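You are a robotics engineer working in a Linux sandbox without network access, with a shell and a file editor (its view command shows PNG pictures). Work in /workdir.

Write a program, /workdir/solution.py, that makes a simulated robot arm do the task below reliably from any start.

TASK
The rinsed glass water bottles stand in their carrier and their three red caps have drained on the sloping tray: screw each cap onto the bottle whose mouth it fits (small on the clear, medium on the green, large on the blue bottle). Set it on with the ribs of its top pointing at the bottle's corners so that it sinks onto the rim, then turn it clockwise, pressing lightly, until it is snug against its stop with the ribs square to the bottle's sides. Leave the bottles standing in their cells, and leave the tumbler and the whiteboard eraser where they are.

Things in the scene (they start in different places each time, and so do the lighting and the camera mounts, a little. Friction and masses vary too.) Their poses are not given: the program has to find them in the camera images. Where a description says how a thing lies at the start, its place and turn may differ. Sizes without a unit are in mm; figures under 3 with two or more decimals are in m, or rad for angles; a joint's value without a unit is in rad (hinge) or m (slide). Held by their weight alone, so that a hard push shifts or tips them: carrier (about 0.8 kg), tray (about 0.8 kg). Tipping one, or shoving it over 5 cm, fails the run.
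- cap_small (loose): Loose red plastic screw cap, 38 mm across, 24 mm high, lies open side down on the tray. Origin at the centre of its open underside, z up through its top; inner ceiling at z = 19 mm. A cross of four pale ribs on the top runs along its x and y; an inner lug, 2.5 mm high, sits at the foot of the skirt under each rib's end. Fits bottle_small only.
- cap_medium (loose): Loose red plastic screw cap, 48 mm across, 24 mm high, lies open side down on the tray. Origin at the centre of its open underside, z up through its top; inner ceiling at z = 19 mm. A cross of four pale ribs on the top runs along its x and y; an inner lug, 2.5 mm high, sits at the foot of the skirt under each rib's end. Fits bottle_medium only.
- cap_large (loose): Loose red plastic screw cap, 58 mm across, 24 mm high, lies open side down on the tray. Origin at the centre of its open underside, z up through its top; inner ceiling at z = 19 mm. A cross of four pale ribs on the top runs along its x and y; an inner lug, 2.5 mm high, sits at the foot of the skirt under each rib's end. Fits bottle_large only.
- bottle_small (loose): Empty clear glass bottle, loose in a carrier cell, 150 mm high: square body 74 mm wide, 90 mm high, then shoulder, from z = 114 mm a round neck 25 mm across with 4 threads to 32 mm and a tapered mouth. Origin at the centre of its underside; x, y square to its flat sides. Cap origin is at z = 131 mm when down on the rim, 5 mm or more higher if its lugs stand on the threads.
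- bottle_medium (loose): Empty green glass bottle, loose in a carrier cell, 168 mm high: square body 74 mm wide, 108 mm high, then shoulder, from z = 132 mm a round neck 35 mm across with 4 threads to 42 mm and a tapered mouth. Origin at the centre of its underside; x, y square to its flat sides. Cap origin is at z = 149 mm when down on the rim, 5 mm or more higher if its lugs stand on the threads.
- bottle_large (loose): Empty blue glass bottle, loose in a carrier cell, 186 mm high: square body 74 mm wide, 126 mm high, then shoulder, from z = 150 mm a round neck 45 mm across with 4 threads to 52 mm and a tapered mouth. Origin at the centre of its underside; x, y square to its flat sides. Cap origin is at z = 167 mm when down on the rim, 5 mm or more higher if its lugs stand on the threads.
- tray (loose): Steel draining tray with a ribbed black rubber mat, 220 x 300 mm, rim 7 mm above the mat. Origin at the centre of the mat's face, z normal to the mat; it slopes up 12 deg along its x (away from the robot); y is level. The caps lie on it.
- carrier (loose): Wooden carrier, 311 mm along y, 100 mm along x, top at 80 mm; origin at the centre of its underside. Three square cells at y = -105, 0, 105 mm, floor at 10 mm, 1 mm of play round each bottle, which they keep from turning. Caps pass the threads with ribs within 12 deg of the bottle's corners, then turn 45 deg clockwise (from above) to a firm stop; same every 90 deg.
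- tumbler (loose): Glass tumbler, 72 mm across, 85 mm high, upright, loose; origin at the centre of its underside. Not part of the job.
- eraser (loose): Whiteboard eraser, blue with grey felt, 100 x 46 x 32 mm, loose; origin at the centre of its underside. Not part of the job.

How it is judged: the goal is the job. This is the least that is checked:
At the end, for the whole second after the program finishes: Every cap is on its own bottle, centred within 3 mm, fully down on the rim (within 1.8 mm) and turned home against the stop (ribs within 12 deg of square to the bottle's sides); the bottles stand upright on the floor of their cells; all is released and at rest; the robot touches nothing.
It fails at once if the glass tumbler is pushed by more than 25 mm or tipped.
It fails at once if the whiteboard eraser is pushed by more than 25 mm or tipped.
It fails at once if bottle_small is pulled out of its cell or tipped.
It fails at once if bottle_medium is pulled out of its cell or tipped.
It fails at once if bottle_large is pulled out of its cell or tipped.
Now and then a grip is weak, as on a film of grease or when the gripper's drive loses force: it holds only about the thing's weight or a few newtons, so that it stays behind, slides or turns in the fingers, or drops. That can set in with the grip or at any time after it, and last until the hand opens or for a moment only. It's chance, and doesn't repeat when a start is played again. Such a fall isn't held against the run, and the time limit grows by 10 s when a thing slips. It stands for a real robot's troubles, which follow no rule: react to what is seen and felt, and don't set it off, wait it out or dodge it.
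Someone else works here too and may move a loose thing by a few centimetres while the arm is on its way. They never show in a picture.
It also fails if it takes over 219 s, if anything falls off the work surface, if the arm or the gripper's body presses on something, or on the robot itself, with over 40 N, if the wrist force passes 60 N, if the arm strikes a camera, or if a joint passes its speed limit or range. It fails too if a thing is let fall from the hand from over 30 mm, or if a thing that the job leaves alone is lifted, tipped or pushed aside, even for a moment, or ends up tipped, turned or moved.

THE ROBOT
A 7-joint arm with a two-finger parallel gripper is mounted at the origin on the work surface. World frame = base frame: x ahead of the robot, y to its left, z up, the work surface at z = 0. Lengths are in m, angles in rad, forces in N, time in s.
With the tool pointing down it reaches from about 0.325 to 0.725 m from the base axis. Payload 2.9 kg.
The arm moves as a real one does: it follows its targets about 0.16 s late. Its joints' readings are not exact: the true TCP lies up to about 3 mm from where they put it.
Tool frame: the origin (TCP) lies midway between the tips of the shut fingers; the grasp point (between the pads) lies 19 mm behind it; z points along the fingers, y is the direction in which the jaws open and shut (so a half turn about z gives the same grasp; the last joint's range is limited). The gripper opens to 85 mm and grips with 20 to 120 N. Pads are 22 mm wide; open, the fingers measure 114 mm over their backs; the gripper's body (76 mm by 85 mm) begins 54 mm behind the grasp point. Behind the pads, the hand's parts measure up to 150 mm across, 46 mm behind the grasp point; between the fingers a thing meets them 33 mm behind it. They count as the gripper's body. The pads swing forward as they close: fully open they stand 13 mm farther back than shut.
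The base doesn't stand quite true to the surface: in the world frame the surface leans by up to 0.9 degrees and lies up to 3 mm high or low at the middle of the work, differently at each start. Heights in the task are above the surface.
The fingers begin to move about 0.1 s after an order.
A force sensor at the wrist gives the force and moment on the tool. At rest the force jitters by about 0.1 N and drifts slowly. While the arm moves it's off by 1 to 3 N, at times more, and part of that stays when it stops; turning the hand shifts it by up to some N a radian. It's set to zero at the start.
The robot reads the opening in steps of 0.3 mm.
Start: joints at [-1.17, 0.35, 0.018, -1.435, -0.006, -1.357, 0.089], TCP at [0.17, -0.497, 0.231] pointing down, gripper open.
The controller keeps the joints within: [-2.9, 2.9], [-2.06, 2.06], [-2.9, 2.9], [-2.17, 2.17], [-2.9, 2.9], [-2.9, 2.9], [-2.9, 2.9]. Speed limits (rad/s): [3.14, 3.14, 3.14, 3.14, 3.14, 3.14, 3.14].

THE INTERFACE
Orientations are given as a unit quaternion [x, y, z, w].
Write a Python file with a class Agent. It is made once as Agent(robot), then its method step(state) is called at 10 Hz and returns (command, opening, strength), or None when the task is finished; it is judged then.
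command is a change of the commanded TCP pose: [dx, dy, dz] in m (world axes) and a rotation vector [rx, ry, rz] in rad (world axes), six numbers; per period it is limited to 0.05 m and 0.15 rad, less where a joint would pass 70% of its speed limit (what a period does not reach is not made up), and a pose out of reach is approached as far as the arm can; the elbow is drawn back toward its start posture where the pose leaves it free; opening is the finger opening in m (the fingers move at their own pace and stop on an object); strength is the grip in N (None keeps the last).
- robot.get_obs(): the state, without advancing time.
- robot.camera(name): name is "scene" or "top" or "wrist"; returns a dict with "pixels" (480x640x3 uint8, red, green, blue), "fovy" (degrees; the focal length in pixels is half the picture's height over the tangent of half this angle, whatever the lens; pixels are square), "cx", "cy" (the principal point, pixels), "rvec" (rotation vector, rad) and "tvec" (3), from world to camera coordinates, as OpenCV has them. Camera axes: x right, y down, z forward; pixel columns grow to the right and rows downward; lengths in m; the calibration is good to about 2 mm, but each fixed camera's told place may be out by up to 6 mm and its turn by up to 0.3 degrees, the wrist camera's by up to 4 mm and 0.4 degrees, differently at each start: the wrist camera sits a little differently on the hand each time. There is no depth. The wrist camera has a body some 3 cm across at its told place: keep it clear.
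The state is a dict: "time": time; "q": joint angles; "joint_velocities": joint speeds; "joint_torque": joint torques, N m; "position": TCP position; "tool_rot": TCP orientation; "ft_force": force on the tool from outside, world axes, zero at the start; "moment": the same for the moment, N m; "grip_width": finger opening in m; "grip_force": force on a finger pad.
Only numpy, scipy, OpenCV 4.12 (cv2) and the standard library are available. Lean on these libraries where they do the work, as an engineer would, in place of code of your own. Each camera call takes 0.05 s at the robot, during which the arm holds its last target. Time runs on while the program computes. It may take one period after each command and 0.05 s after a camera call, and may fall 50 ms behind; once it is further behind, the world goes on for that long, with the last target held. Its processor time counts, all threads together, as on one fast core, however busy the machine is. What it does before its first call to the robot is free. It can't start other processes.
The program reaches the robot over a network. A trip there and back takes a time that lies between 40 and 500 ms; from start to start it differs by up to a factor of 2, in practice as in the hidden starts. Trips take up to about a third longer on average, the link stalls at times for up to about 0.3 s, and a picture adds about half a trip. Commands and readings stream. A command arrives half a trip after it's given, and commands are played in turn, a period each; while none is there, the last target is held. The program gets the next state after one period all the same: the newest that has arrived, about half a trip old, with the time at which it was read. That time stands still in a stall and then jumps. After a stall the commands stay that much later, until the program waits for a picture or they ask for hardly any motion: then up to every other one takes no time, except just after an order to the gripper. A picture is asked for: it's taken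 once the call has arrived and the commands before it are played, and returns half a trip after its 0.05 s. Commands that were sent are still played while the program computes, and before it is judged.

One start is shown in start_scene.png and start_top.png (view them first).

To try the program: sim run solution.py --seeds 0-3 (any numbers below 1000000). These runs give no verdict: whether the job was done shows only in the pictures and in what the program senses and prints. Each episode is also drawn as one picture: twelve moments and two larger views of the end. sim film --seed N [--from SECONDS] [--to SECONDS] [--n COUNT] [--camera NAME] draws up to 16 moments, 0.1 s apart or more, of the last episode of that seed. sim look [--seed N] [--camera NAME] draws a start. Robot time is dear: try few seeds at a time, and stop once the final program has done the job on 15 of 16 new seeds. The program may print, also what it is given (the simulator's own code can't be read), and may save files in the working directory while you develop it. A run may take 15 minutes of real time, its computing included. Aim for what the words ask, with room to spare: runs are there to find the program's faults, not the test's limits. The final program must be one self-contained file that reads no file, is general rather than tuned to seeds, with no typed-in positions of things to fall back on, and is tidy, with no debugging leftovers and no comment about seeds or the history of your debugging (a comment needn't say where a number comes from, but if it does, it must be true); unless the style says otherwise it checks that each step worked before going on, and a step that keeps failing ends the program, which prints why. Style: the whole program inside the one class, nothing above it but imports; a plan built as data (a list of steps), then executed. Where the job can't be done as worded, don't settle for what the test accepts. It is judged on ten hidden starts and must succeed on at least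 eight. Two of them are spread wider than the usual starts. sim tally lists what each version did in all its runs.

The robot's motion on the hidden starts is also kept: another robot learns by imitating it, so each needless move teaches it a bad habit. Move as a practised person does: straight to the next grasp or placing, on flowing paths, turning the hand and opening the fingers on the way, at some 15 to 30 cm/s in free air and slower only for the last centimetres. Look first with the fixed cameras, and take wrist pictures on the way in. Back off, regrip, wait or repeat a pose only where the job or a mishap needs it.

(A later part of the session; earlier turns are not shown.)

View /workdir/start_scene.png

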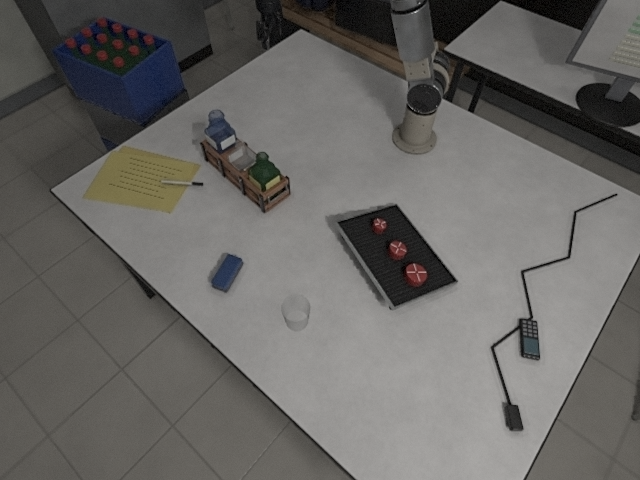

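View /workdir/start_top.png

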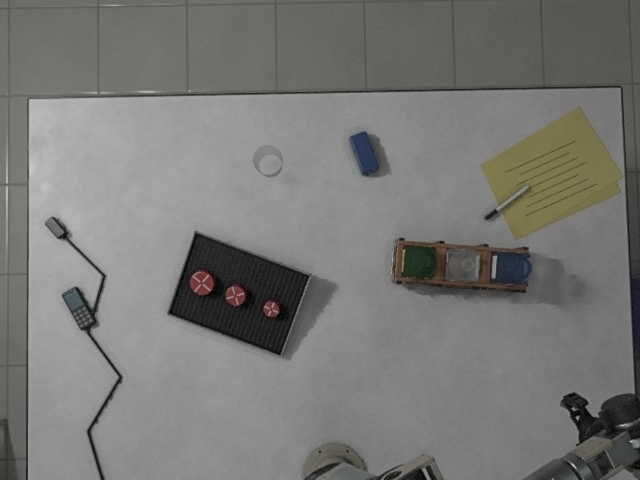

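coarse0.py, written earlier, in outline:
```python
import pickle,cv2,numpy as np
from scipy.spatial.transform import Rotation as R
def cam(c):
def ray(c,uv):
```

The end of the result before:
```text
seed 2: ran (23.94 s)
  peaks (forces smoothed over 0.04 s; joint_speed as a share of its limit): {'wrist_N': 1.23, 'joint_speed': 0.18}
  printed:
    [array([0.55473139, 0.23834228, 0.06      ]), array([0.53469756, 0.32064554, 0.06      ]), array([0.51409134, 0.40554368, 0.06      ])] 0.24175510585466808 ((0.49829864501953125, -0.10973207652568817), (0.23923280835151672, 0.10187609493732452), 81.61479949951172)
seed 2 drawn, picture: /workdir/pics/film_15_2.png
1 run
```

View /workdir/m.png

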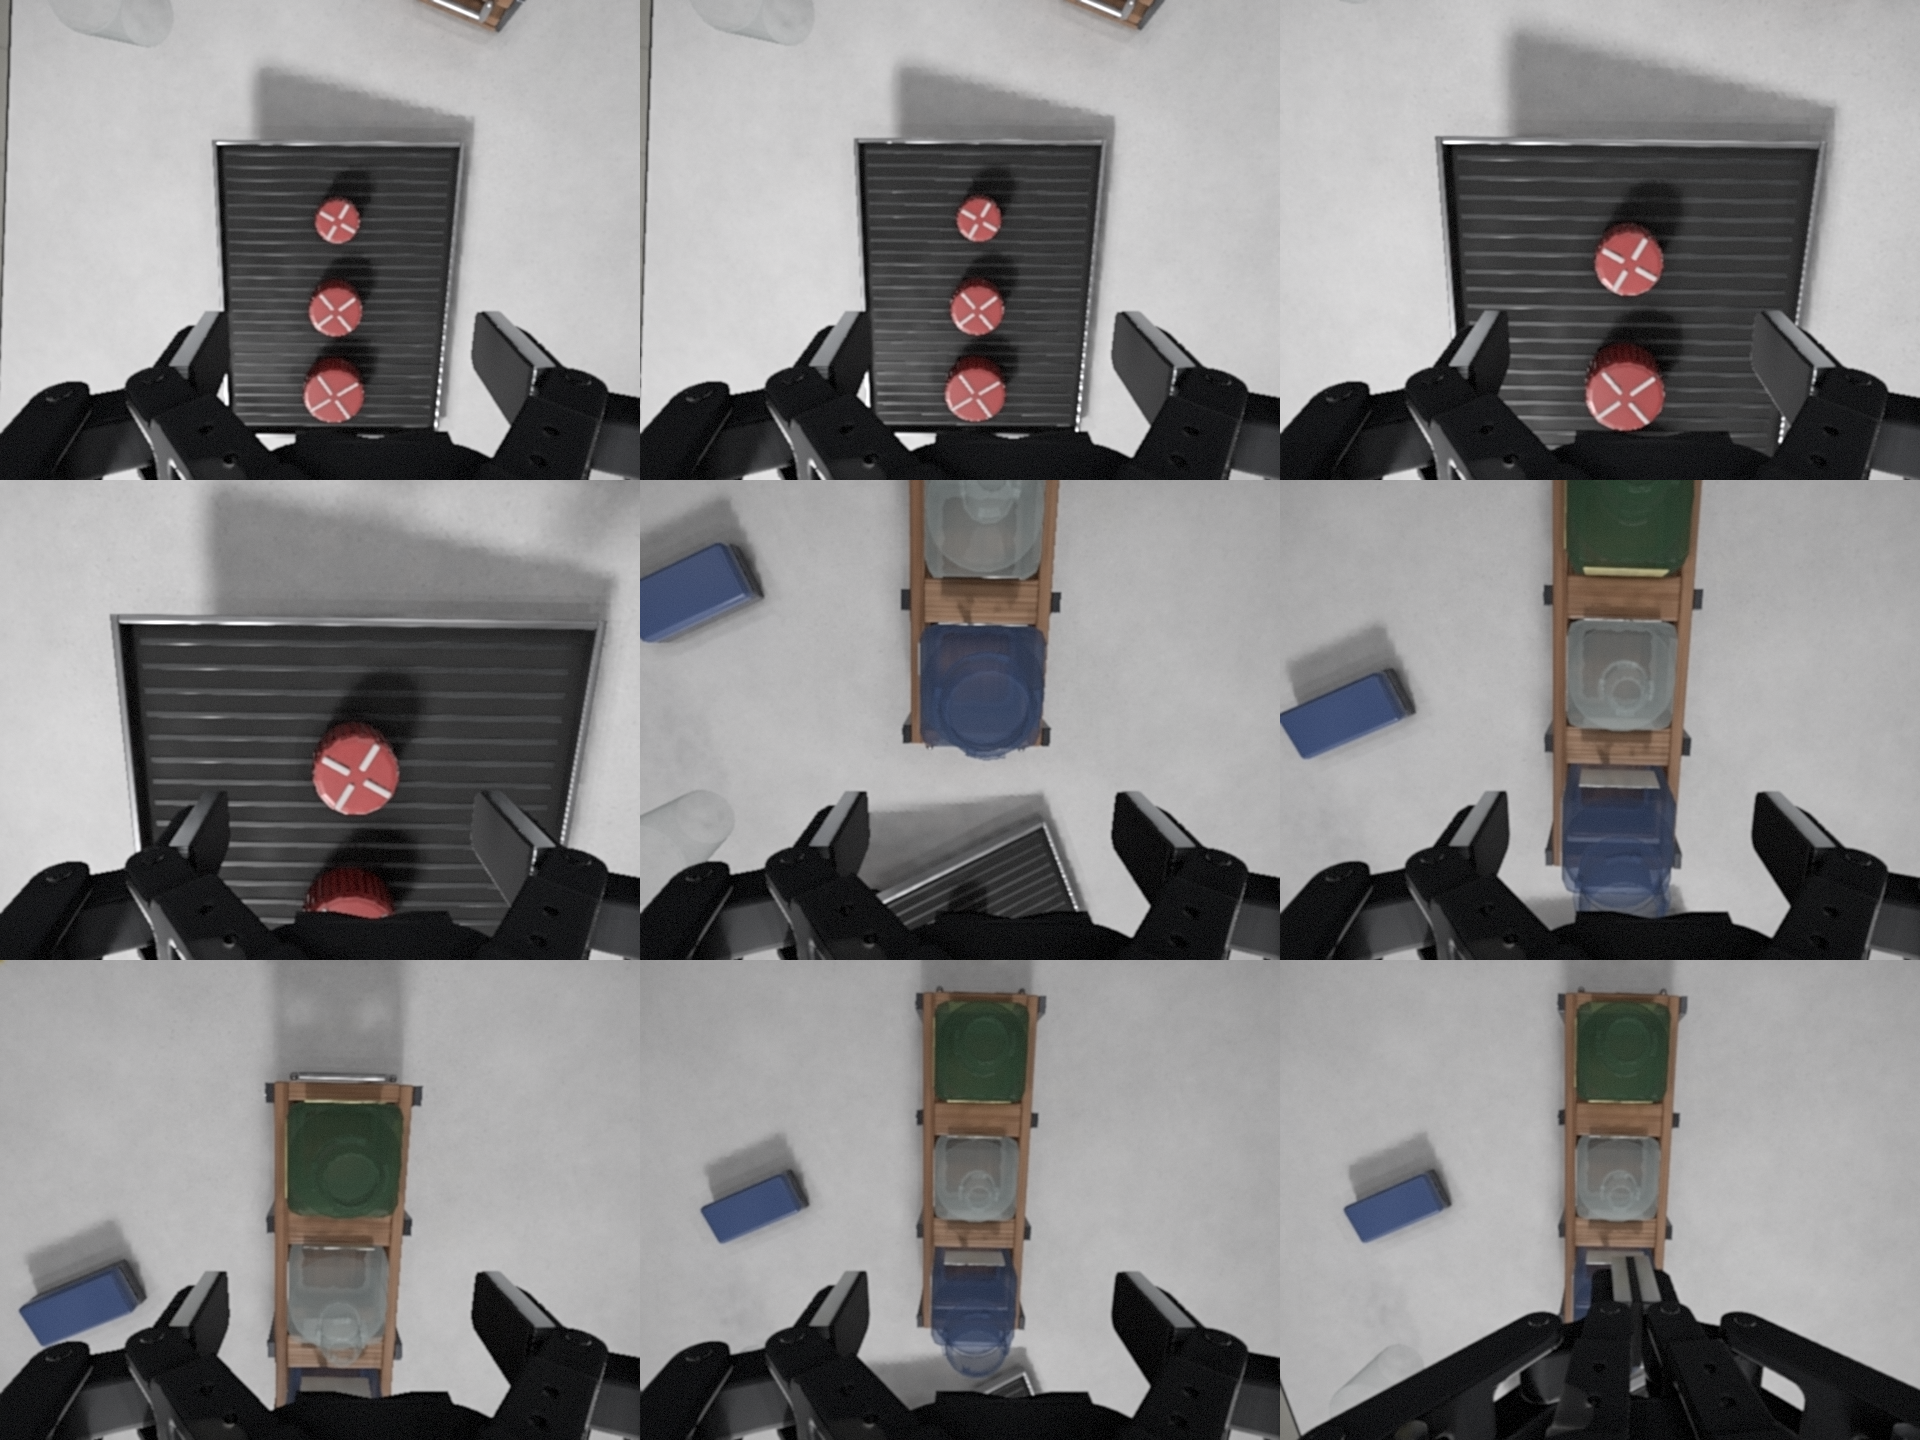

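```bash
cd /workdir; python3 -c "
import pickle,cv2,numpy as np
from scipy.spatial.transform import Rotation as R
np.set_printoptions(precision=4,suppress=True,linewidth=200)
log,pics=pickle.load(open('d/p1.pk','rb'))
o=[cv2.resize(pics[i]['pixels'][y:y+240,240:440,::-1],None,fx=4,fy=4,interpolation=cv2.INTER_CUBIC) for i,y in ((5,60),(6,60),(7,60),(4,200))]
cv2.imwrite('m.png',np.vstack([np.hstack(o[:2]),np.hstack(o[2:])]))
for st,p,q,op in log[::2]: print(round(st['time'],2),st['position'],(p-st['position'])*1000,(R.from_quat(q)*R.from_quat(st['tool_rot']).inv()).as_rotvec(),st['ft_force'].round(1),st['moment'].round(2),round(st['grip_width'],4))
"
```

View /workdir/m.png

```text
0.0 [ 0.1741 -0.4951  0.2284] [0.2713 0.577  0.0217] [ 0.     -0.0002 -0.0001] [0. 0. 0.] [ 0.    0.01 -0.  ] 0.0855
0.57 [ 0.174  -0.4953  0.2285] [2.5282 5.2004 0.0821] [ 0.0007 -0.0018 -0.0007] [ 0.1 -0.   0. ] [ 0.   -0.    0.01] 0.0855
0.76 [ 0.1739 -0.4953  0.2285] [ 6.6489 13.9182  0.4381] [ 0.0013 -0.0043 -0.0018] [ 0.1 -0.2 -0.1] [ 0.02 -0.02  0.  ] 0.0855
0.98 [ 0.1738 -0.4952  0.2289] [12.6567 26.4918  0.5744] [ 0.0028 -0.0076 -0.0027] [ 0.1  0.  -0. ] [ 0.02 -0.02  0.  ] 0.0849
1.16 [ 0.1729 -0.4931  0.2315] [21.1976 40.5643 -1.5029] [ 0.0103 -0.0107  0.0009] [-0.2 -0.5  0.3] [0.   0.   0.01] 0.0849
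1.36 [ 0.1758 -0.4839  0.2322] [27.4894 50.8967 -1.3809] [ 0.0116 -0.0149  0.0001] [-0.2 -0.4 -0.6] [ 0.02 -0.   -0.  ] 0.0849
1.57 [ 0.1825 -0.4703  0.2326] [31.4093 59.7071 -0.9673] [ 0.0115 -0.016  -0.0011] [-0.2  0.   0. ] [-0.01 -0.    0.  ] 0.0849
1.73 [ 0.1888 -0.4569  0.233 ] [36.8534 71.4537 -0.4718] [ 0.012  -0.0189 -0.0026] [-0.1 -0.3 -0.4] [ 0.01  0.   -0.01] 0.0849
1.98 [ 0.1993 -0.4343  0.2338] [39.3089 76.3724 -0.2464] [ 0.0122 -0.0202 -0.0026] [-0.3  0.1 -0.3] [-0.01  0.    0.  ] 0.0849
2.17 [ 0.2074 -0.4148  0.2347] [45.2029 86.5586  0.0138] [ 0.0126 -0.0235 -0.0012] [0.1 0.1 0. ] [-0.    0.02  0.01] 0.0849
2.38 [ 0.219  -0.3906  0.2355] [48.2974 93.7124  0.3978] [ 0.013  -0.0249 -0.0015] [-0.7 -0.4 -0. ] [ 0.    0.02 -0.  ] 0.0849
2.52 [ 0.2283 -0.3725  0.2362] [ 54.4254 108.4217   0.8835] [ 0.0142 -0.0288 -0.0054] [ 0.1 -0.3  0.2] [0.   0.01 0.  ] 0.0849
2.75 [ 0.2449 -0.3385  0.2376] [ 53.7645 108.3463   0.8101] [ 0.0143 -0.0287 -0.0069] [ 0.1  0.5 -0.6] [0.   0.02 0.01] 0.0849
2.93 [ 0.2585 -0.3099  0.2387] [ 56.5956 114.5603   0.9789] [ 0.0145 -0.0307 -0.008 ] [-0.2  0.5 -0.3] [-0.01  0.    0.  ] 0.0849
3.17 [ 0.277  -0.2706  0.2403] [ 54.7263 110.5847   0.7701] [ 0.0142 -0.0295 -0.0065] [ 0.3 -0.6  0.1] [-0.01  0.03 -0.  ] 0.0849
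3.38 [ 0.2927 -0.2369  0.2416] [ 55.6892 112.4363   0.763 ] [ 0.0143 -0.0299 -0.0057] [-0.2 -0.5  0.7] [-0.01  0.05  0.01] 0.0849
3.58 [ 0.3089 -0.2023  0.243 ] [ 56.2258 113.3236   0.7501] [ 0.0144 -0.03   -0.0057] [0.6 0.1 0.4] [ 0.    0.06 -0.  ] 0.0849
3.77 [ 0.3253 -0.1671  0.2443] [ 56.3182 113.224    0.715 ] [ 0.0144 -0.0299 -0.0057] [-0.5  0.5  0.3] [-0.    0.07  0.01] 0.0849
3.98 [ 0.3418 -0.1317  0.2457] [ 55.9772 112.1954   0.6497] [ 0.0143 -0.0297 -0.0056] [ 0.2  0.4 -0.1] [-0.01  0.06 -0.01] 0.0849
4.17 [ 0.3583 -0.0961  0.247 ] [ 55.1691 110.0765   0.5919] [ 0.0137 -0.0291 -0.0051] [-1.3  0.1  0.3] [-0.01  0.07  0.02] 0.0849
4.38 [ 0.3733 -0.0579  0.2475] [ 55.2772 103.9295   1.3111] [ 0.0091 -0.029  -0.0031] [-0.5 -0.2  0. ] [-0.01  0.07  0.  ] 0.0849
4.58 [ 0.3878 -0.0235  0.2481] [ 55.1143 100.0528   1.7824] [ 0.0089 -0.0299 -0.0023] [-0.1 -0.1  0.1] [-0.01  0.07  0.01] 0.0849
4.72 [0.3988 0.0001 0.2491] [ 57.6079 105.0213   1.9178] [ 0.0094 -0.0316 -0.0029] [ 0.6 -0.2  0.3] [0.   0.07 0.  ] 0.0849
4.95 [0.4157 0.0365 0.2505] [53.1078 95.0681  1.4581] [ 0.0089 -0.0292 -0.0016] [ 0.  -0.1 -0.4] [-0.01  0.09  0.01] 0.0849
5.17 [0.4318 0.071  0.2519] [48.2716 84.4226  0.9634] [ 0.0083 -0.0266 -0.0003] [-0.  -0.5 -0.4] [-0.    0.11  0.01] 0.0849
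5.35 [0.4435 0.0962 0.2529] [46.4128 80.194   0.7598] [ 0.0081 -0.0257  0.0002] [-0.1  0.1 -0.3] [-0.01  0.1   0.01] 0.0849
5.57 [0.4571 0.1253 0.2541] [41.2585 68.985   0.2195] [ 0.0072 -0.0228  0.0016] [-0.4  0.5  0.2] [-0.02  0.1  -0.  ] 0.0849
5.78 [0.4689 0.1519 0.2553] [36.2058 56.8998 -0.3815] [ 0.0065 -0.0194 -0.0007] [-0.  -0.5  0.6] [-0.01  0.14  0.  ] 0.0849
5.97 [0.4824 0.1726 0.2566] [27.7339 46.8377 -1.3072] [ 0.0061 -0.0124  0.0001] [-0.1  0.2 -0.1] [-0.01  0.13 -0.01] 0.0849
6.18 [0.4928 0.1907 0.257 ] [20.534  35.4004 -1.5018] [ 0.006  -0.009   0.0029] [-0.   0.4 -0. ] [-0.01  0.13 -0.01] 0.0849
6.34 [0.4986 0.2024 0.2574] [15.7326 26.0127 -1.8091] [ 0.0059 -0.0068  0.0045] [ 0.1  0.4 -0.1] [-0.01  0.12  0.01] 0.0849
7.18 [0.5106 0.2263 0.2586] [ 3.8009  2.0697 -3.0001] [0.0064 0.001  0.0075] [-0.1 -0.1  0.2] [-0.02  0.12  0.  ] 0.0849
7.35 [0.5106 0.2263 0.2586] [ 3.7385  2.0709 -2.979 ] [0.0065 0.001  0.0076] [-0.1 -0.1  0.2] [-0.02  0.12  0.  ] 0.0849
7.55 [0.5107 0.2262 0.2587] [ 4.3448  2.3932 -6.6093] [0.0068 0.0014 0.0084] [ 0.2 -0.4  0.3] [-0.03  0.11 -0.01] 0.0849
8.29 [0.5102 0.2267 0.2584] [  9.8161   3.0527 -30.2752] [ 0.0053 -0.0003  0.0078] [ 0. -0.  0.] [-0.02  0.12  0.01] 0.0849
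8.48 [0.5102 0.2267 0.2584] [ 17.2865   4.8992 -66.373 ] [ 0.0053 -0.0003  0.0078] [ 0.  -0.2  0. ] [-0.03  0.14  0.  ] 0.0849
8.69 [0.5118 0.2273 0.2564] [  23.1539    6.174  -100.4677] [0.0041 0.0016 0.0082] [-0.  -0.5  0.1] [-0.03  0.15 -0.01] 0.0849
8.83 [0.5152 0.2287 0.2452] [  24.706     6.0165 -113.163 ] [0.002  0.0038 0.0079] [-0.3 -0.6  0.7] [-0.02  0.14  0.01] 0.0849
9.04 [0.5205 0.231  0.2124] [ 20.1397   3.8126 -83.9227] [-0.0004 -0.0007  0.0085] [-0.1 -0.2  0.4] [-0.03  0.12 -0.  ] 0.0849
9.29 [0.5293 0.2334 0.1678] [ 11.2546   1.4565 -39.3028] [-0.0006 -0.002   0.0094] [ 0.4 -0.2 -0. ] [-0.02  0.14 -0.  ] 0.0849
10.12 [0.536  0.2327 0.1308] [  9.6066   3.4008 -26.8134] [ 0.0068 -0.0006  0.007 ] [ 0.2 -0.2 -0.2] [-0.02  0.13 -0.01] 0.0849
10.32 [0.5359 0.2328 0.1307] [ 14.7892   4.5187 -51.1608] [ 0.0062 -0.0011  0.0074] [ 0.2 -0.2 -0.2] [-0.01  0.14  0.01] 0.0849
10.53 [0.5374 0.2335 0.1281] [ 13.3161   3.8841 -48.5476] [0.0049 0.0007 0.0076] [-0.3 -0.1  0.3] [-0.04  0.14 -0.  ] 0.0849
10.67 [0.5419 0.2356 0.1158] [  8.2413   1.6637 -33.7317] [0.0018 0.0037 0.0074] [0.5 0.3 0.2] [-0.03  0.11  0.01] 0.0849
11.49 [0.5463 0.2354 0.0821] [ 0.239   0.8783 17.7706] [ 0.0059 -0.0004  0.0074] [-0.  -0.2  0.2] [-0.02  0.14  0.01] 0.0849
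11.72 [0.5461 0.2355 0.082 ] [-5.9067 -0.7144 48.2757] [ 0.0056 -0.0008  0.0076] [ 0.2 -0.2  0.3] [-0.03  0.14 -0.  ] 0.0849
11.92 [0.5433 0.2345 0.0823] [-10.8029  -1.6295  85.3556] [ 0.0086 -0.0078  0.0075] [-0.3 -0.3 -0.9] [-0.04  0.19  0.01] 0.0849
12.11 [0.5411 0.2342 0.1025] [-16.6002  -3.3317 103.8034] [ 0.0071 -0.004   0.0076] [ 0.1  0.1 -0.6] [-0.01  0.14 -0.  ] 0.0849
12.32 [0.5354 0.233  0.1358] [-18.028   -3.8844 105.0739] [ 0.0058 -0.001   0.0077] [ 0.4 -0.2 -0. ] [-0.02  0.14  0.01] 0.0849
12.51 [0.5284 0.2313 0.1713] [-16.1239  -3.4463  94.4042] [ 0.0055 -0.0003  0.0077] [ 0.6 -1.   0. ] [-0.01  0.13  0.01] 0.0849
12.65 [0.5236 0.2303 0.197 ] [-13.3275  -2.8736  78.178 ] [0.0045 0.0016 0.0076] [ 0.3 -0.3  1.3] [-0.01  0.11  0.01] 0.0849
12.87 [0.5164 0.2283 0.2293] [-5.7429 -9.6837 43.5311] [ 0.0048  0.009  -0.0089] [-0.   1.   0.5] [-0.01  0.13  0.01] 0.0849
13.12 [0.5095 0.2267 0.2631] [  2.0155 -31.0859   3.4237] [ 0.0033  0.0335 -0.0528] [ 0.2 -0.1  0.5] [-0.03  0.12  0.01] 0.0849
13.32 [0.5068 0.2257 0.2753] [  5.9395 -62.7333 -17.5945] [ 0.0017  0.0662 -0.1142] [0.3 0.4 0.3] [-0.01  0.14  0.01] 0.0849
13.47 [0.5059 0.2219 0.2759] [  8.2438 -96.3082 -28.338 ] [ 0.0002  0.0988 -0.1783] [ 0.1  0.4 -0.1] [0.02 0.15 0.02] 0.0849
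13.71 [0.5089 0.2002 0.2746] [   6.6822 -112.0076  -37.171 ] [-0.0032  0.1229 -0.2066] [-0.2 -0.1  0.3] [0.01 0.09 0.  ] 0.0849
13.92 [0.5095 0.1671 0.2653] [   7.3067 -111.4219  -36.6678] [-0.0016  0.1217 -0.207 ] [0.4 0.3 0.4] [ 0.01  0.1  -0.  ] 0.0849
14.03 [0.5101 0.1459 0.2581] [   7.5819 -113.3221  -35.7775] [-0.0004  0.1211 -0.2111] [ 0.2 -0.3  0.1] [ 0.02  0.08 -0.01] 0.0849
14.32 [0.5105 0.0928 0.241 ] [  7.4838 -68.9675 -20.9926] [ 0.0036  0.0691 -0.1281] [ 0.8  0.5 -0.2] [-0.01  0.04  0.  ] 0.0849
14.51 [0.5111 0.062  0.2323] [  6.8606 -38.161  -12.3015] [ 0.0051  0.0365 -0.0695] [ 0.  -0.5 -0.3] [-0.01  0.02 -0.01] 0.0849
14.62 [0.5123 0.0469 0.2288] [  5.0173 -27.4987  -8.762 ] [ 0.0054  0.022  -0.0404] [-0.1  0.   0.3] [-0.02  0.02 -0.  ] 0.0849
15.43 [0.5139 0.0265 0.2227] [ -0.8047 -35.5809  -2.6523] [ 0.0031 -0.0022  0.0007] [0.4 1.  0.3] [ 0.08 -0.01  0.  ] 0.0849
15.7 [0.5142 0.0232 0.2228] [ -6.6726 -70.3458  -2.7685] [ 0.0052 -0.0019  0.0056] [0.1 0.2 0.4] [ 0.03 -0.   -0.01] 0.0849
15.92 [0.5144 0.0135 0.2223] [-11.066  -89.1011  -2.3302] [ 0.0054 -0.0017  0.0048] [0.2 1.3 0.2] [ 0.06 -0.01 -0.  ] 0.0849
16.09 [ 0.51   -0.0111  0.222 ] [ -7.374  -68.929   -2.0419] [ 0.0071 -0.0041  0.0027] [-0.2  1.   0.4] [0.02 0.01 0.  ] 0.0849
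16.27 [ 0.5055 -0.0439  0.2224] [ -2.8524 -36.169   -2.4303] [ 0.0104 -0.0038  0.0028] [ 0.3 -0.3 -0. ] [ 0.   -0.    0.03] 0.0849
17.18 [ 0.4987 -0.0808  0.2228] [  1.5366 -15.464   -2.794 ] [ 0.0049 -0.0017  0.0054] [-0.2 -0.3 -0.2] [ 0.   -0.01  0.02] 0.0849
17.34 [ 0.4987 -0.0812  0.2228] [ -3.6917 -50.7741  -2.801 ] [ 0.0049 -0.0017  0.0064] [-0.1 -0.  -0.1] [0.02 0.   0.01] 0.0849
17.54 [ 0.4987 -0.0816  0.2228] [ -8.9137 -86.0908  -2.7755] [ 0.0047 -0.0017  0.0074] [ 0.1  0.3 -0.1] [ 0.03 -0.   -0.02] 0.0849
17.78 [ 0.4958 -0.0978  0.2228] [ -8.4056 -86.1485  -2.7562] [ 0.0045 -0.0018  0.0037] [-0.4  0.4 -0.3] [ 0.04 -0.01 -0.  ] 0.0849
17.95 [ 0.4904 -0.1249  0.2235] [ -3.0529 -59.0294  -3.4853] [ 0.0064 -0.0015  0.0026] [-0.  -0.   0.1] [ 0.01 -0.01  0.01] 0.0849
18.14 [ 0.4857 -0.1598  0.2239] [  2.0357 -21.5891  -1.1751] [0.01   0.0002 0.003 ] [ 0.4  0.1 -0.2] [ 0.01  0.   -0.01] 0.0849
18.93 [ 0.4837 -0.1841  0.2227] [ 6.5094 19.4188 18.0145] [ 0.0043 -0.0012  0.0046] [0.1 0.  0.1] [ 0.01  0.01 -0.01] 0.0849
19.14 [ 0.4834 -0.1847  0.2228] [10.3589 44.0659 43.8054] [ 0.0041 -0.0016  0.0067] [-0.1 -0.1 -0.1] [0.01 0.01 0.01] 0.0849
19.33 [ 0.4836 -0.1838  0.2236] [13.3615 64.6884 66.2829] [ 0.0049 -0.0042  0.0074] [ 0.2 -0.  -0. ] [ 0.   -0.01 -0.  ] 0.0849
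19.54 [ 0.4831 -0.1795  0.2313] [15.2148 69.7606 68.7122] [ 0.0045 -0.0081  0.0166] [ 0.1 -0.1 -0.6] [ 0.   -0.02  0.  ] 0.0849
19.73 [ 0.4877 -0.1571  0.2537] [10.5533 47.3579 46.2744] [ 0.0053 -0.0036  0.009 ] [-0.2 -0.3  0.3] [ 0.01 -0.01  0.01] 0.0849
19.93 [ 0.4921 -0.1315  0.2783] [ 6.2305 21.8068 21.7399] [ 0.0058 -0.0017  0.0011] [-0.8 -0.2 -0.1] [ 0.    0.01 -0.  ] 0.0849
20.8 [ 0.4943 -0.1108  0.3028] [ 3.9945  1.0884 -2.7647] [ 0.006  -0.0022  0.0057] [ 0.1 -0.2 -0. ] [ 0.02 -0.    0.02] 0.0849
20.94 [ 0.4942 -0.1111  0.3028] [ 4.053   1.3441 -2.8072] [ 0.006  -0.0022  0.0062] [-0.  -0.2 -0.1] [ 0.03 -0.    0.01] 0.0849
21.18 [ 0.4943 -0.1114  0.303 ] [ 4.0068  1.7055 -2.9994] [ 0.0065 -0.0018  0.0066] [-0.1 -0.1 -0.1] [0.02 0.   0.  ] 0.0636
21.38 [ 0.4945 -0.1114  0.3032] [ 3.8208  1.6674 -3.1947] [ 0.0063 -0.0013  0.0066] [ 0.1 -0.1 -0.2] [ 0. -0. -0.] 0.033
21.55 [ 0.4946 -0.1114  0.3033] [ 3.7101  1.649  -3.3229] [ 0.0063 -0.001   0.0066] [ 0.1 -0.1 -0.1] [0. 0. 0.] 0.0068
21.78 [ 0.4948 -0.1114  0.3035] [ 3.5387  1.6194 -3.5338] [ 0.0063 -0.0004  0.0065] [ 0.  -0.2  0. ] [ 0.02 -0.01  0.01] 0.0
```

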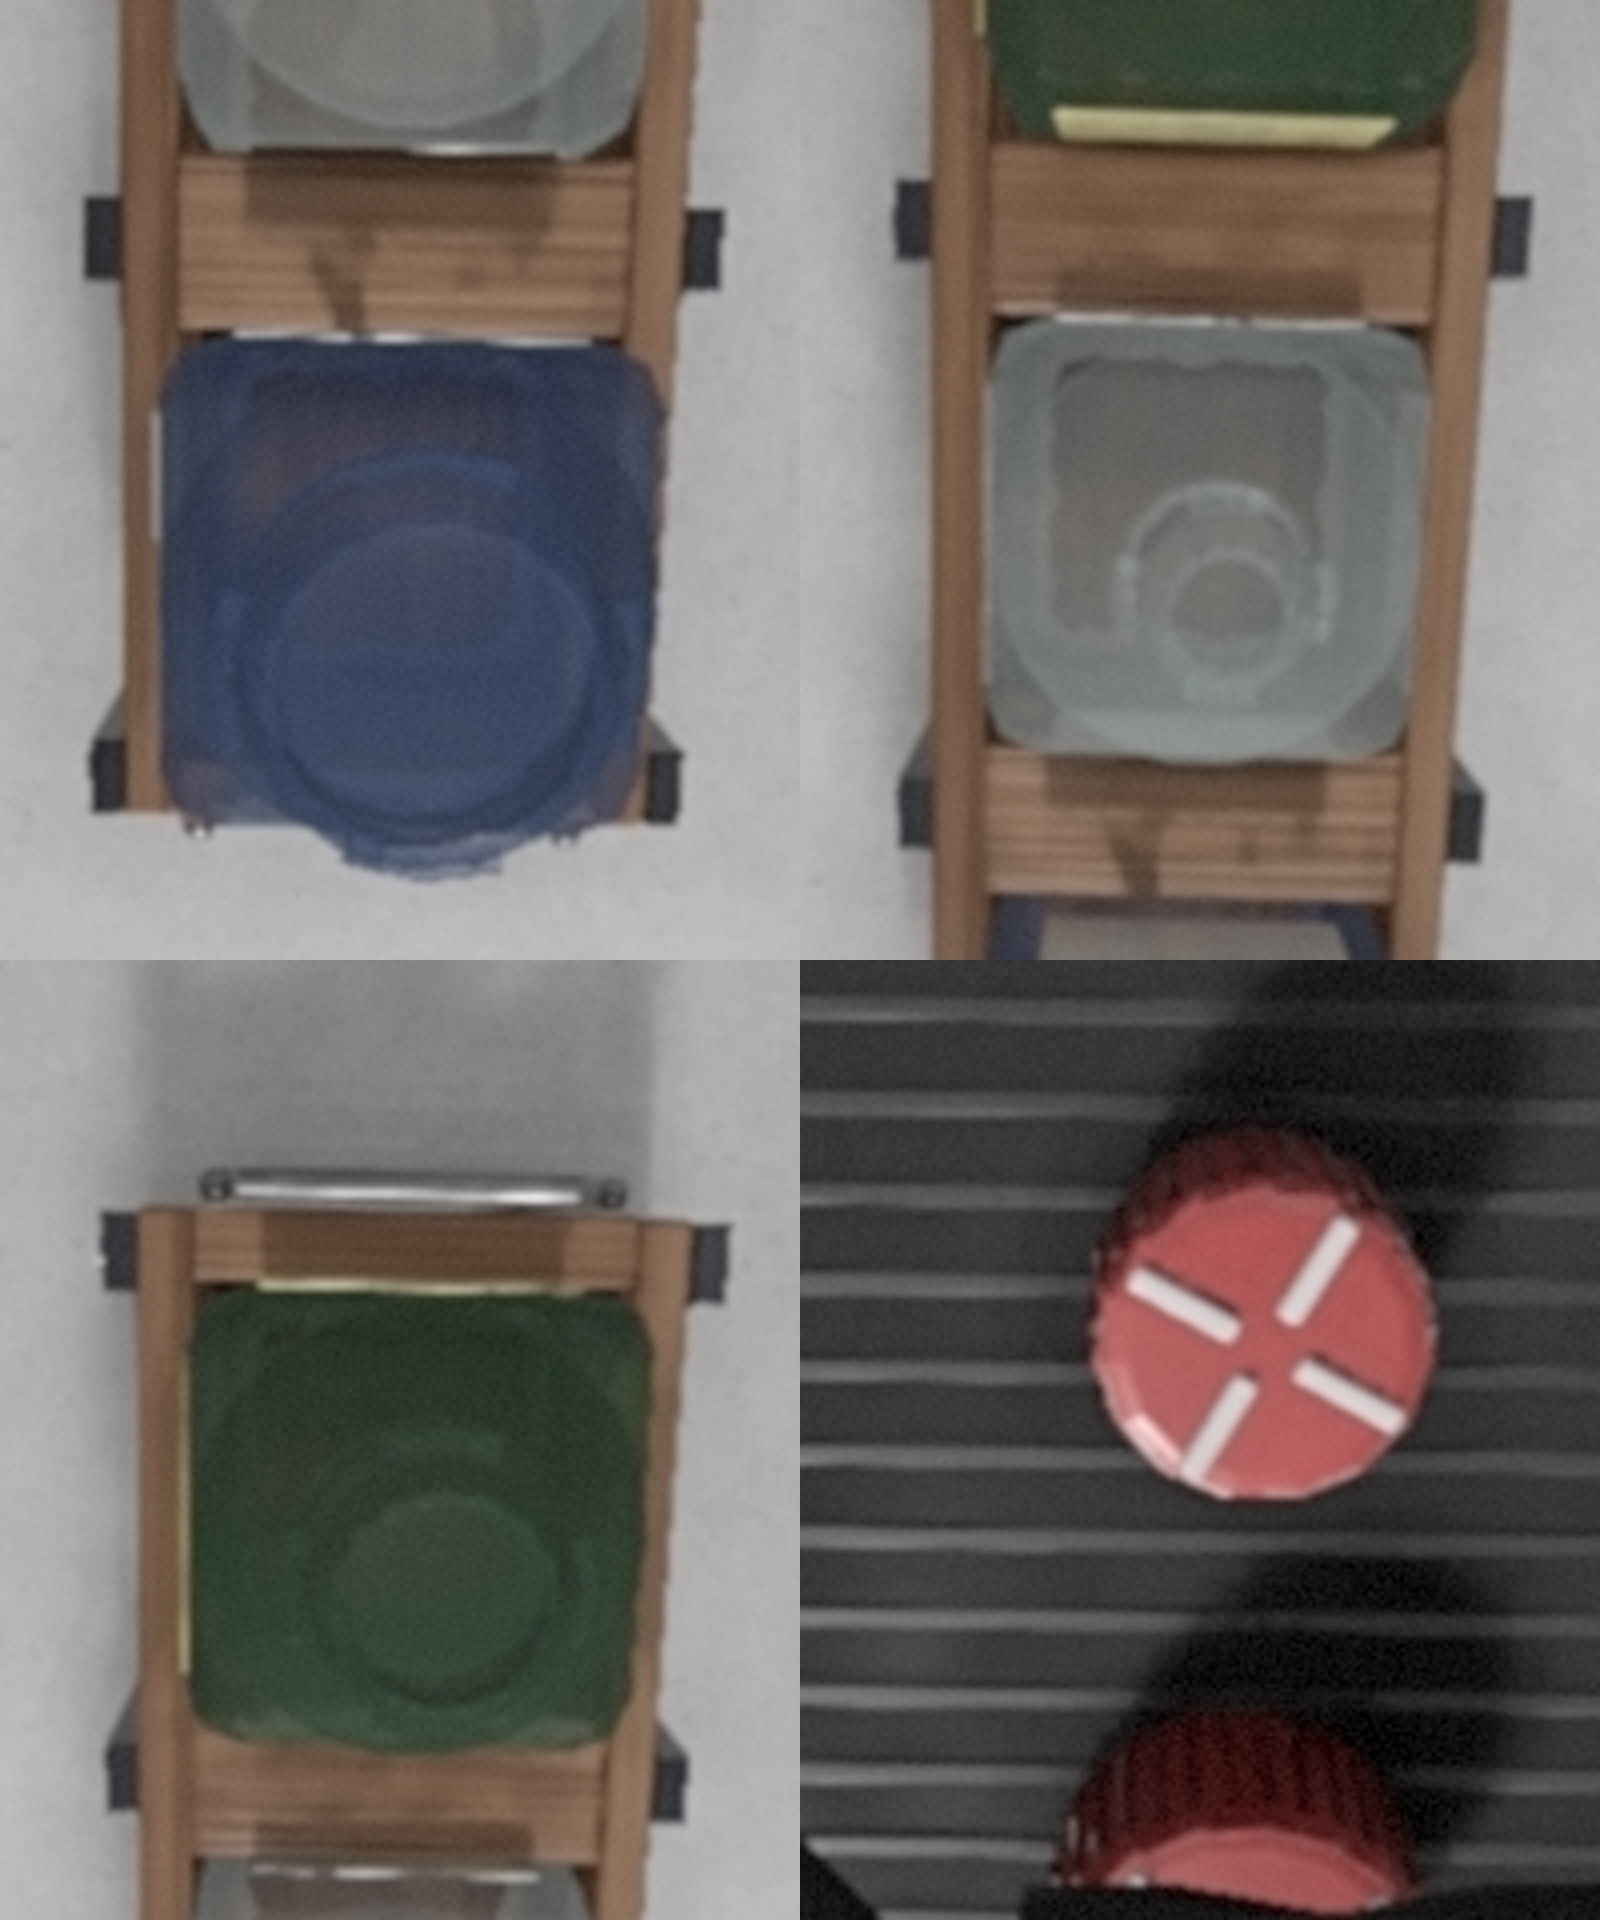

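```bash
cd /workdir; cat > an1.py <<'E'
from coarse0 import *
log,pics=pickle.load(open('d/p1.pk','rb'))
cy=np.radians(81.6148-90);cc=np.array([0.4935,-0.139])
def rect(c,z,xs,ys):
    X,Y=np.meshgrid(xs,ys);P=np.c_[X.ravel(),Y.ravel(),0*X.ravel()];P=R.from_euler('z',cy).apply(P)+np.r_[cc,z]
    uv=proj(c,P).reshape(*X.shape,2).astype(np.float32)
    return cv2.remap(c['pixels'][:,:,::-1],uv[...,0],uv[...,1],cv2.INTER_CUBIC)
xs=np.arange(-0.07,0.07,0.00025);ys=np.arange(-0.19,0.19,0.00025)
o=[rect(pics[i],0.08,xs,ys) for i in (5,6,7,8)]
for im in o:
    for k in range(0,im.shape[0],40): im[k,:15]=0;im[k,-15:]=0
cv2.imwrite('m.png',np.hstack(o))
ims=[]
for i in range(8):
    D=pickle.load(open(f'd/s{i:02d}.pk','rb'));c=D['wrist'];im=cv2.resize(c['pixels'][280:440,120:580,::-1],None,fx=2,fy=2,interpolation=cv2.INTER_CUBIC)
    st=D['st'];P=np.array([[x,y,z] for x in(-.011,.011) for y in(-.0427,.0427) for z in (-.013,-.033)]);uv=proj(c,R.from_quat(st['tool_rot']).apply(P)+st['position'])
    for u in uv: cv2.circle(im,tuple(((u-[120,280]+.5)*2).astype(int)),2,(0,0,255),-1)
    ims.append(im)
cv2.imwrite('m2.png',np.vstack([np.hstack(ims[i:i+2]) for i in range(0,8,2)]))
E
python3 an1.py
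```

View /workdir/m.png

View /workdir/m2.png

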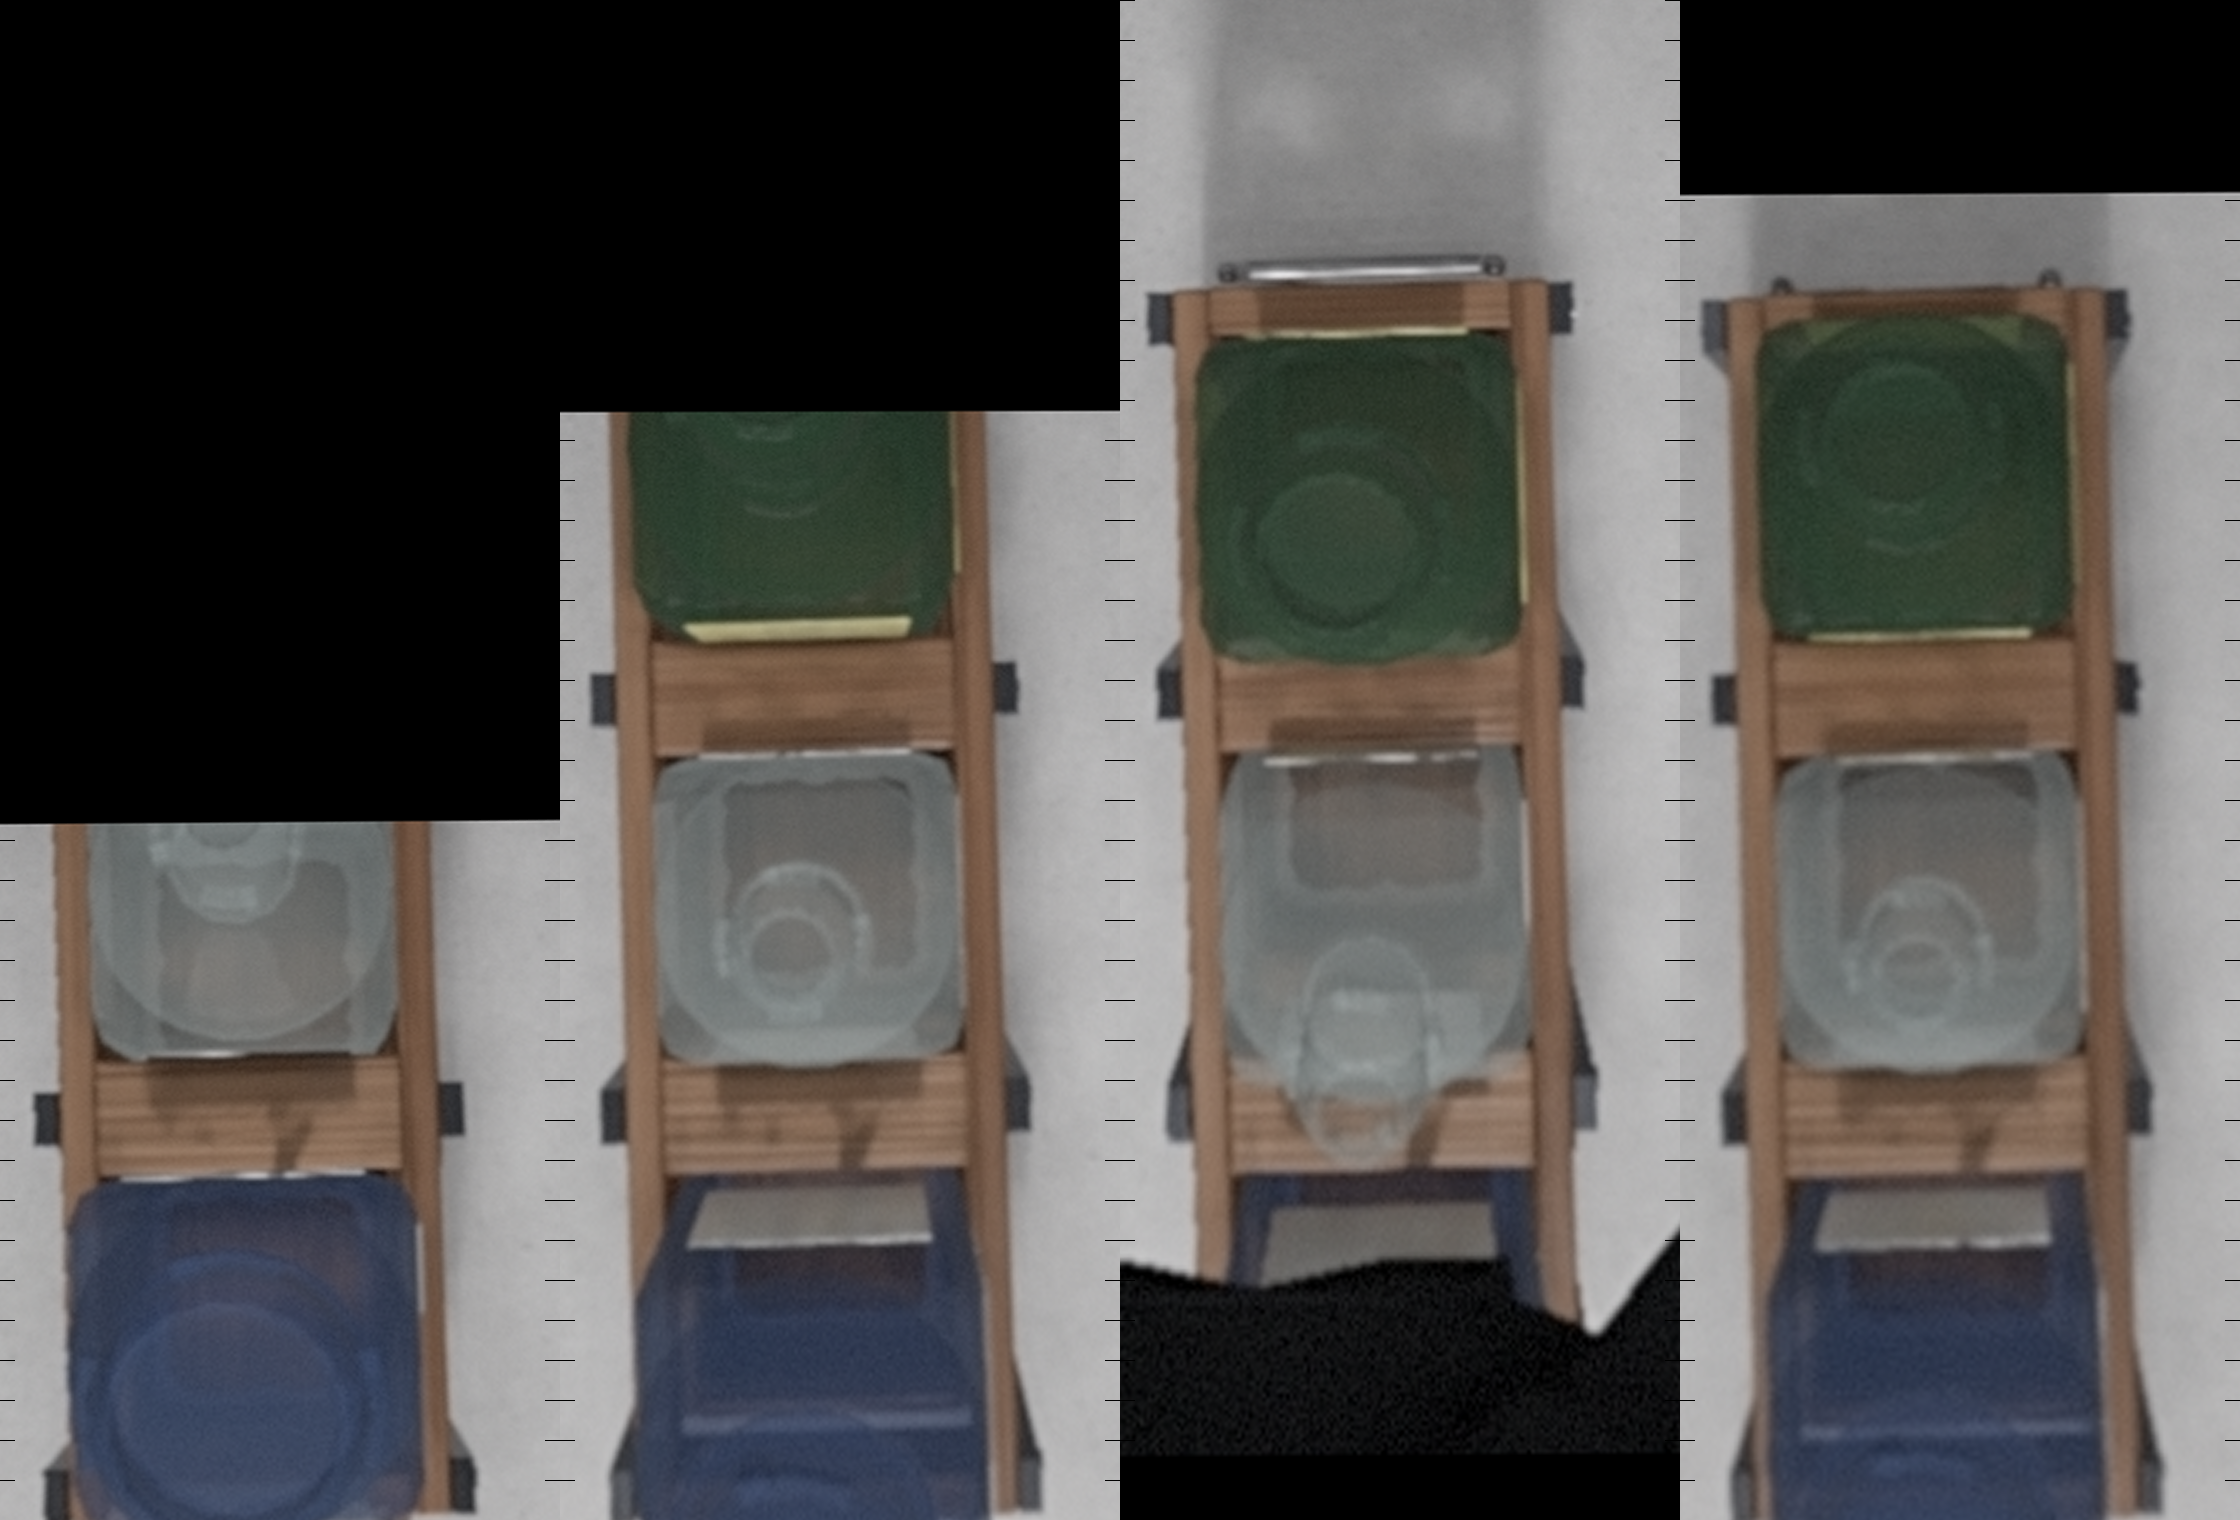

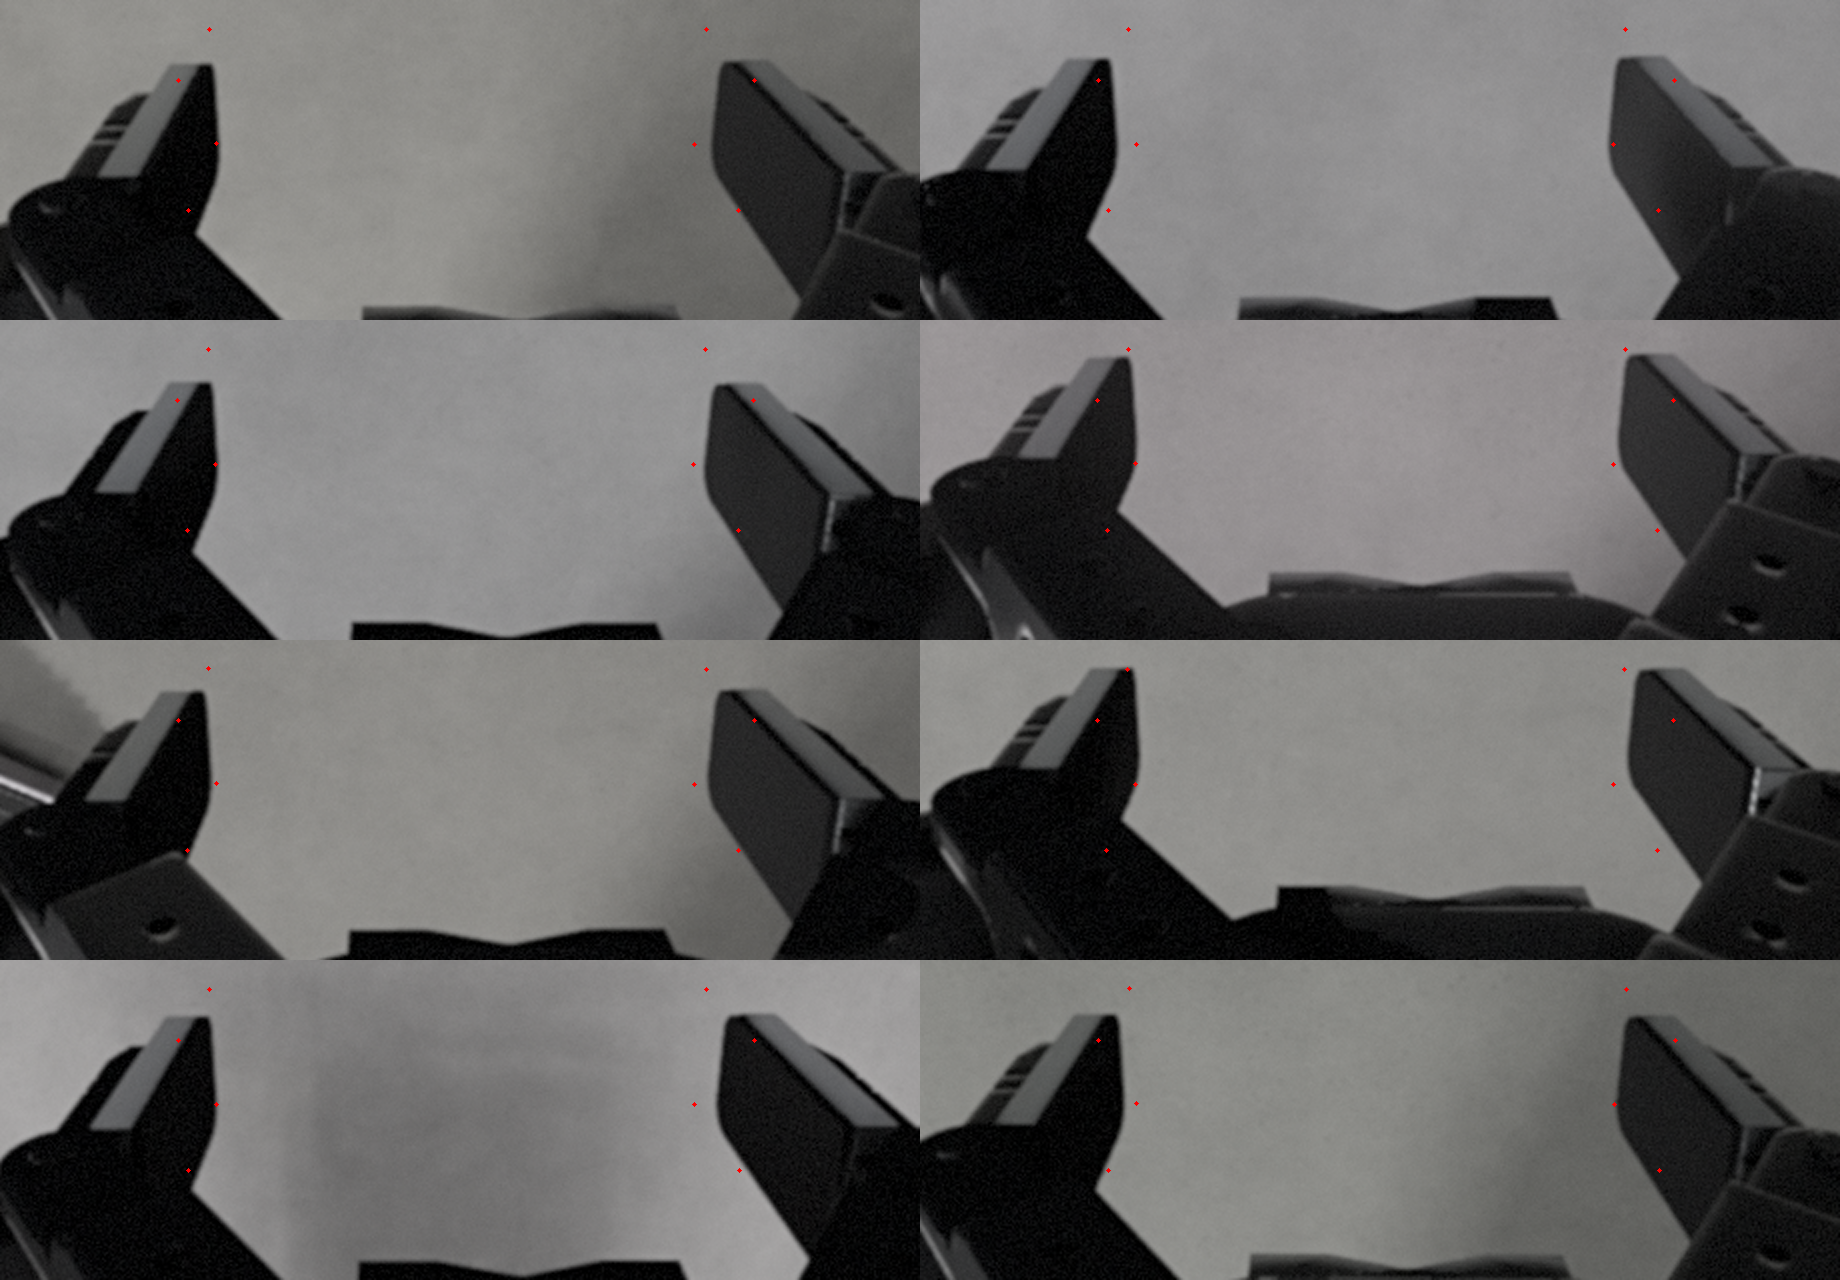

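```bash
cd /workdir; cat > an2.py <<'E'
from coarse0 import *
from scipy.ndimage import map_coordinates, gaussian_filter1d
def line(im,a,b,w=6,n=40):
    g=im.astype(float).mean(2);a=np.array(a,float);b=np.array(b,float);t=np.linspace(0,1,n);d=(b-a)/np.linalg.norm(b-a);nn=np.array([-d[1],d[0]])
    s=np.arange(-w,w,.1);o=[]
    for ti in t:
        pr=0
        for k in range(-3,4):
            P=a+(b-a)*ti+d*k+s[:,None]*nn;pr=pr+map_coordinates(g,P.T[::-1],order=1)
        gr=np.abs(gaussian_filter1d(pr,7,order=1));o.append(s[gr.argmax()])
    o=np.array(o);c=np.polyfit(t*2-1,o,2);print('sag px',c[0].round(2),'res',np.std(o-np.polyval(c,t*2-1)).round(2))
D=pickle.load(open('d/s02.pk','rb'))
line(D['top']['pixels'],(45,96),(615,107));line(D['top']['pixels'],(36,105),(19,470))
line(D['scene']['pixels'],(75,197),(355,470))
log,pics=pickle.load(open('d/p1.pk','rb'))
line(pics[1]['pixels'],(11,5),(1,290),w=4)
line(pics[4]['pixels'],(125,136),(590,141),w=3)
E
python3 an2.py
```

```text
sag px -0.03 res 0.05
sag px 0.2 res 0.08
sag px -0.07 res 0.05
sag px 1.95 res 0.91
sag px -0.27 res 0.27
```

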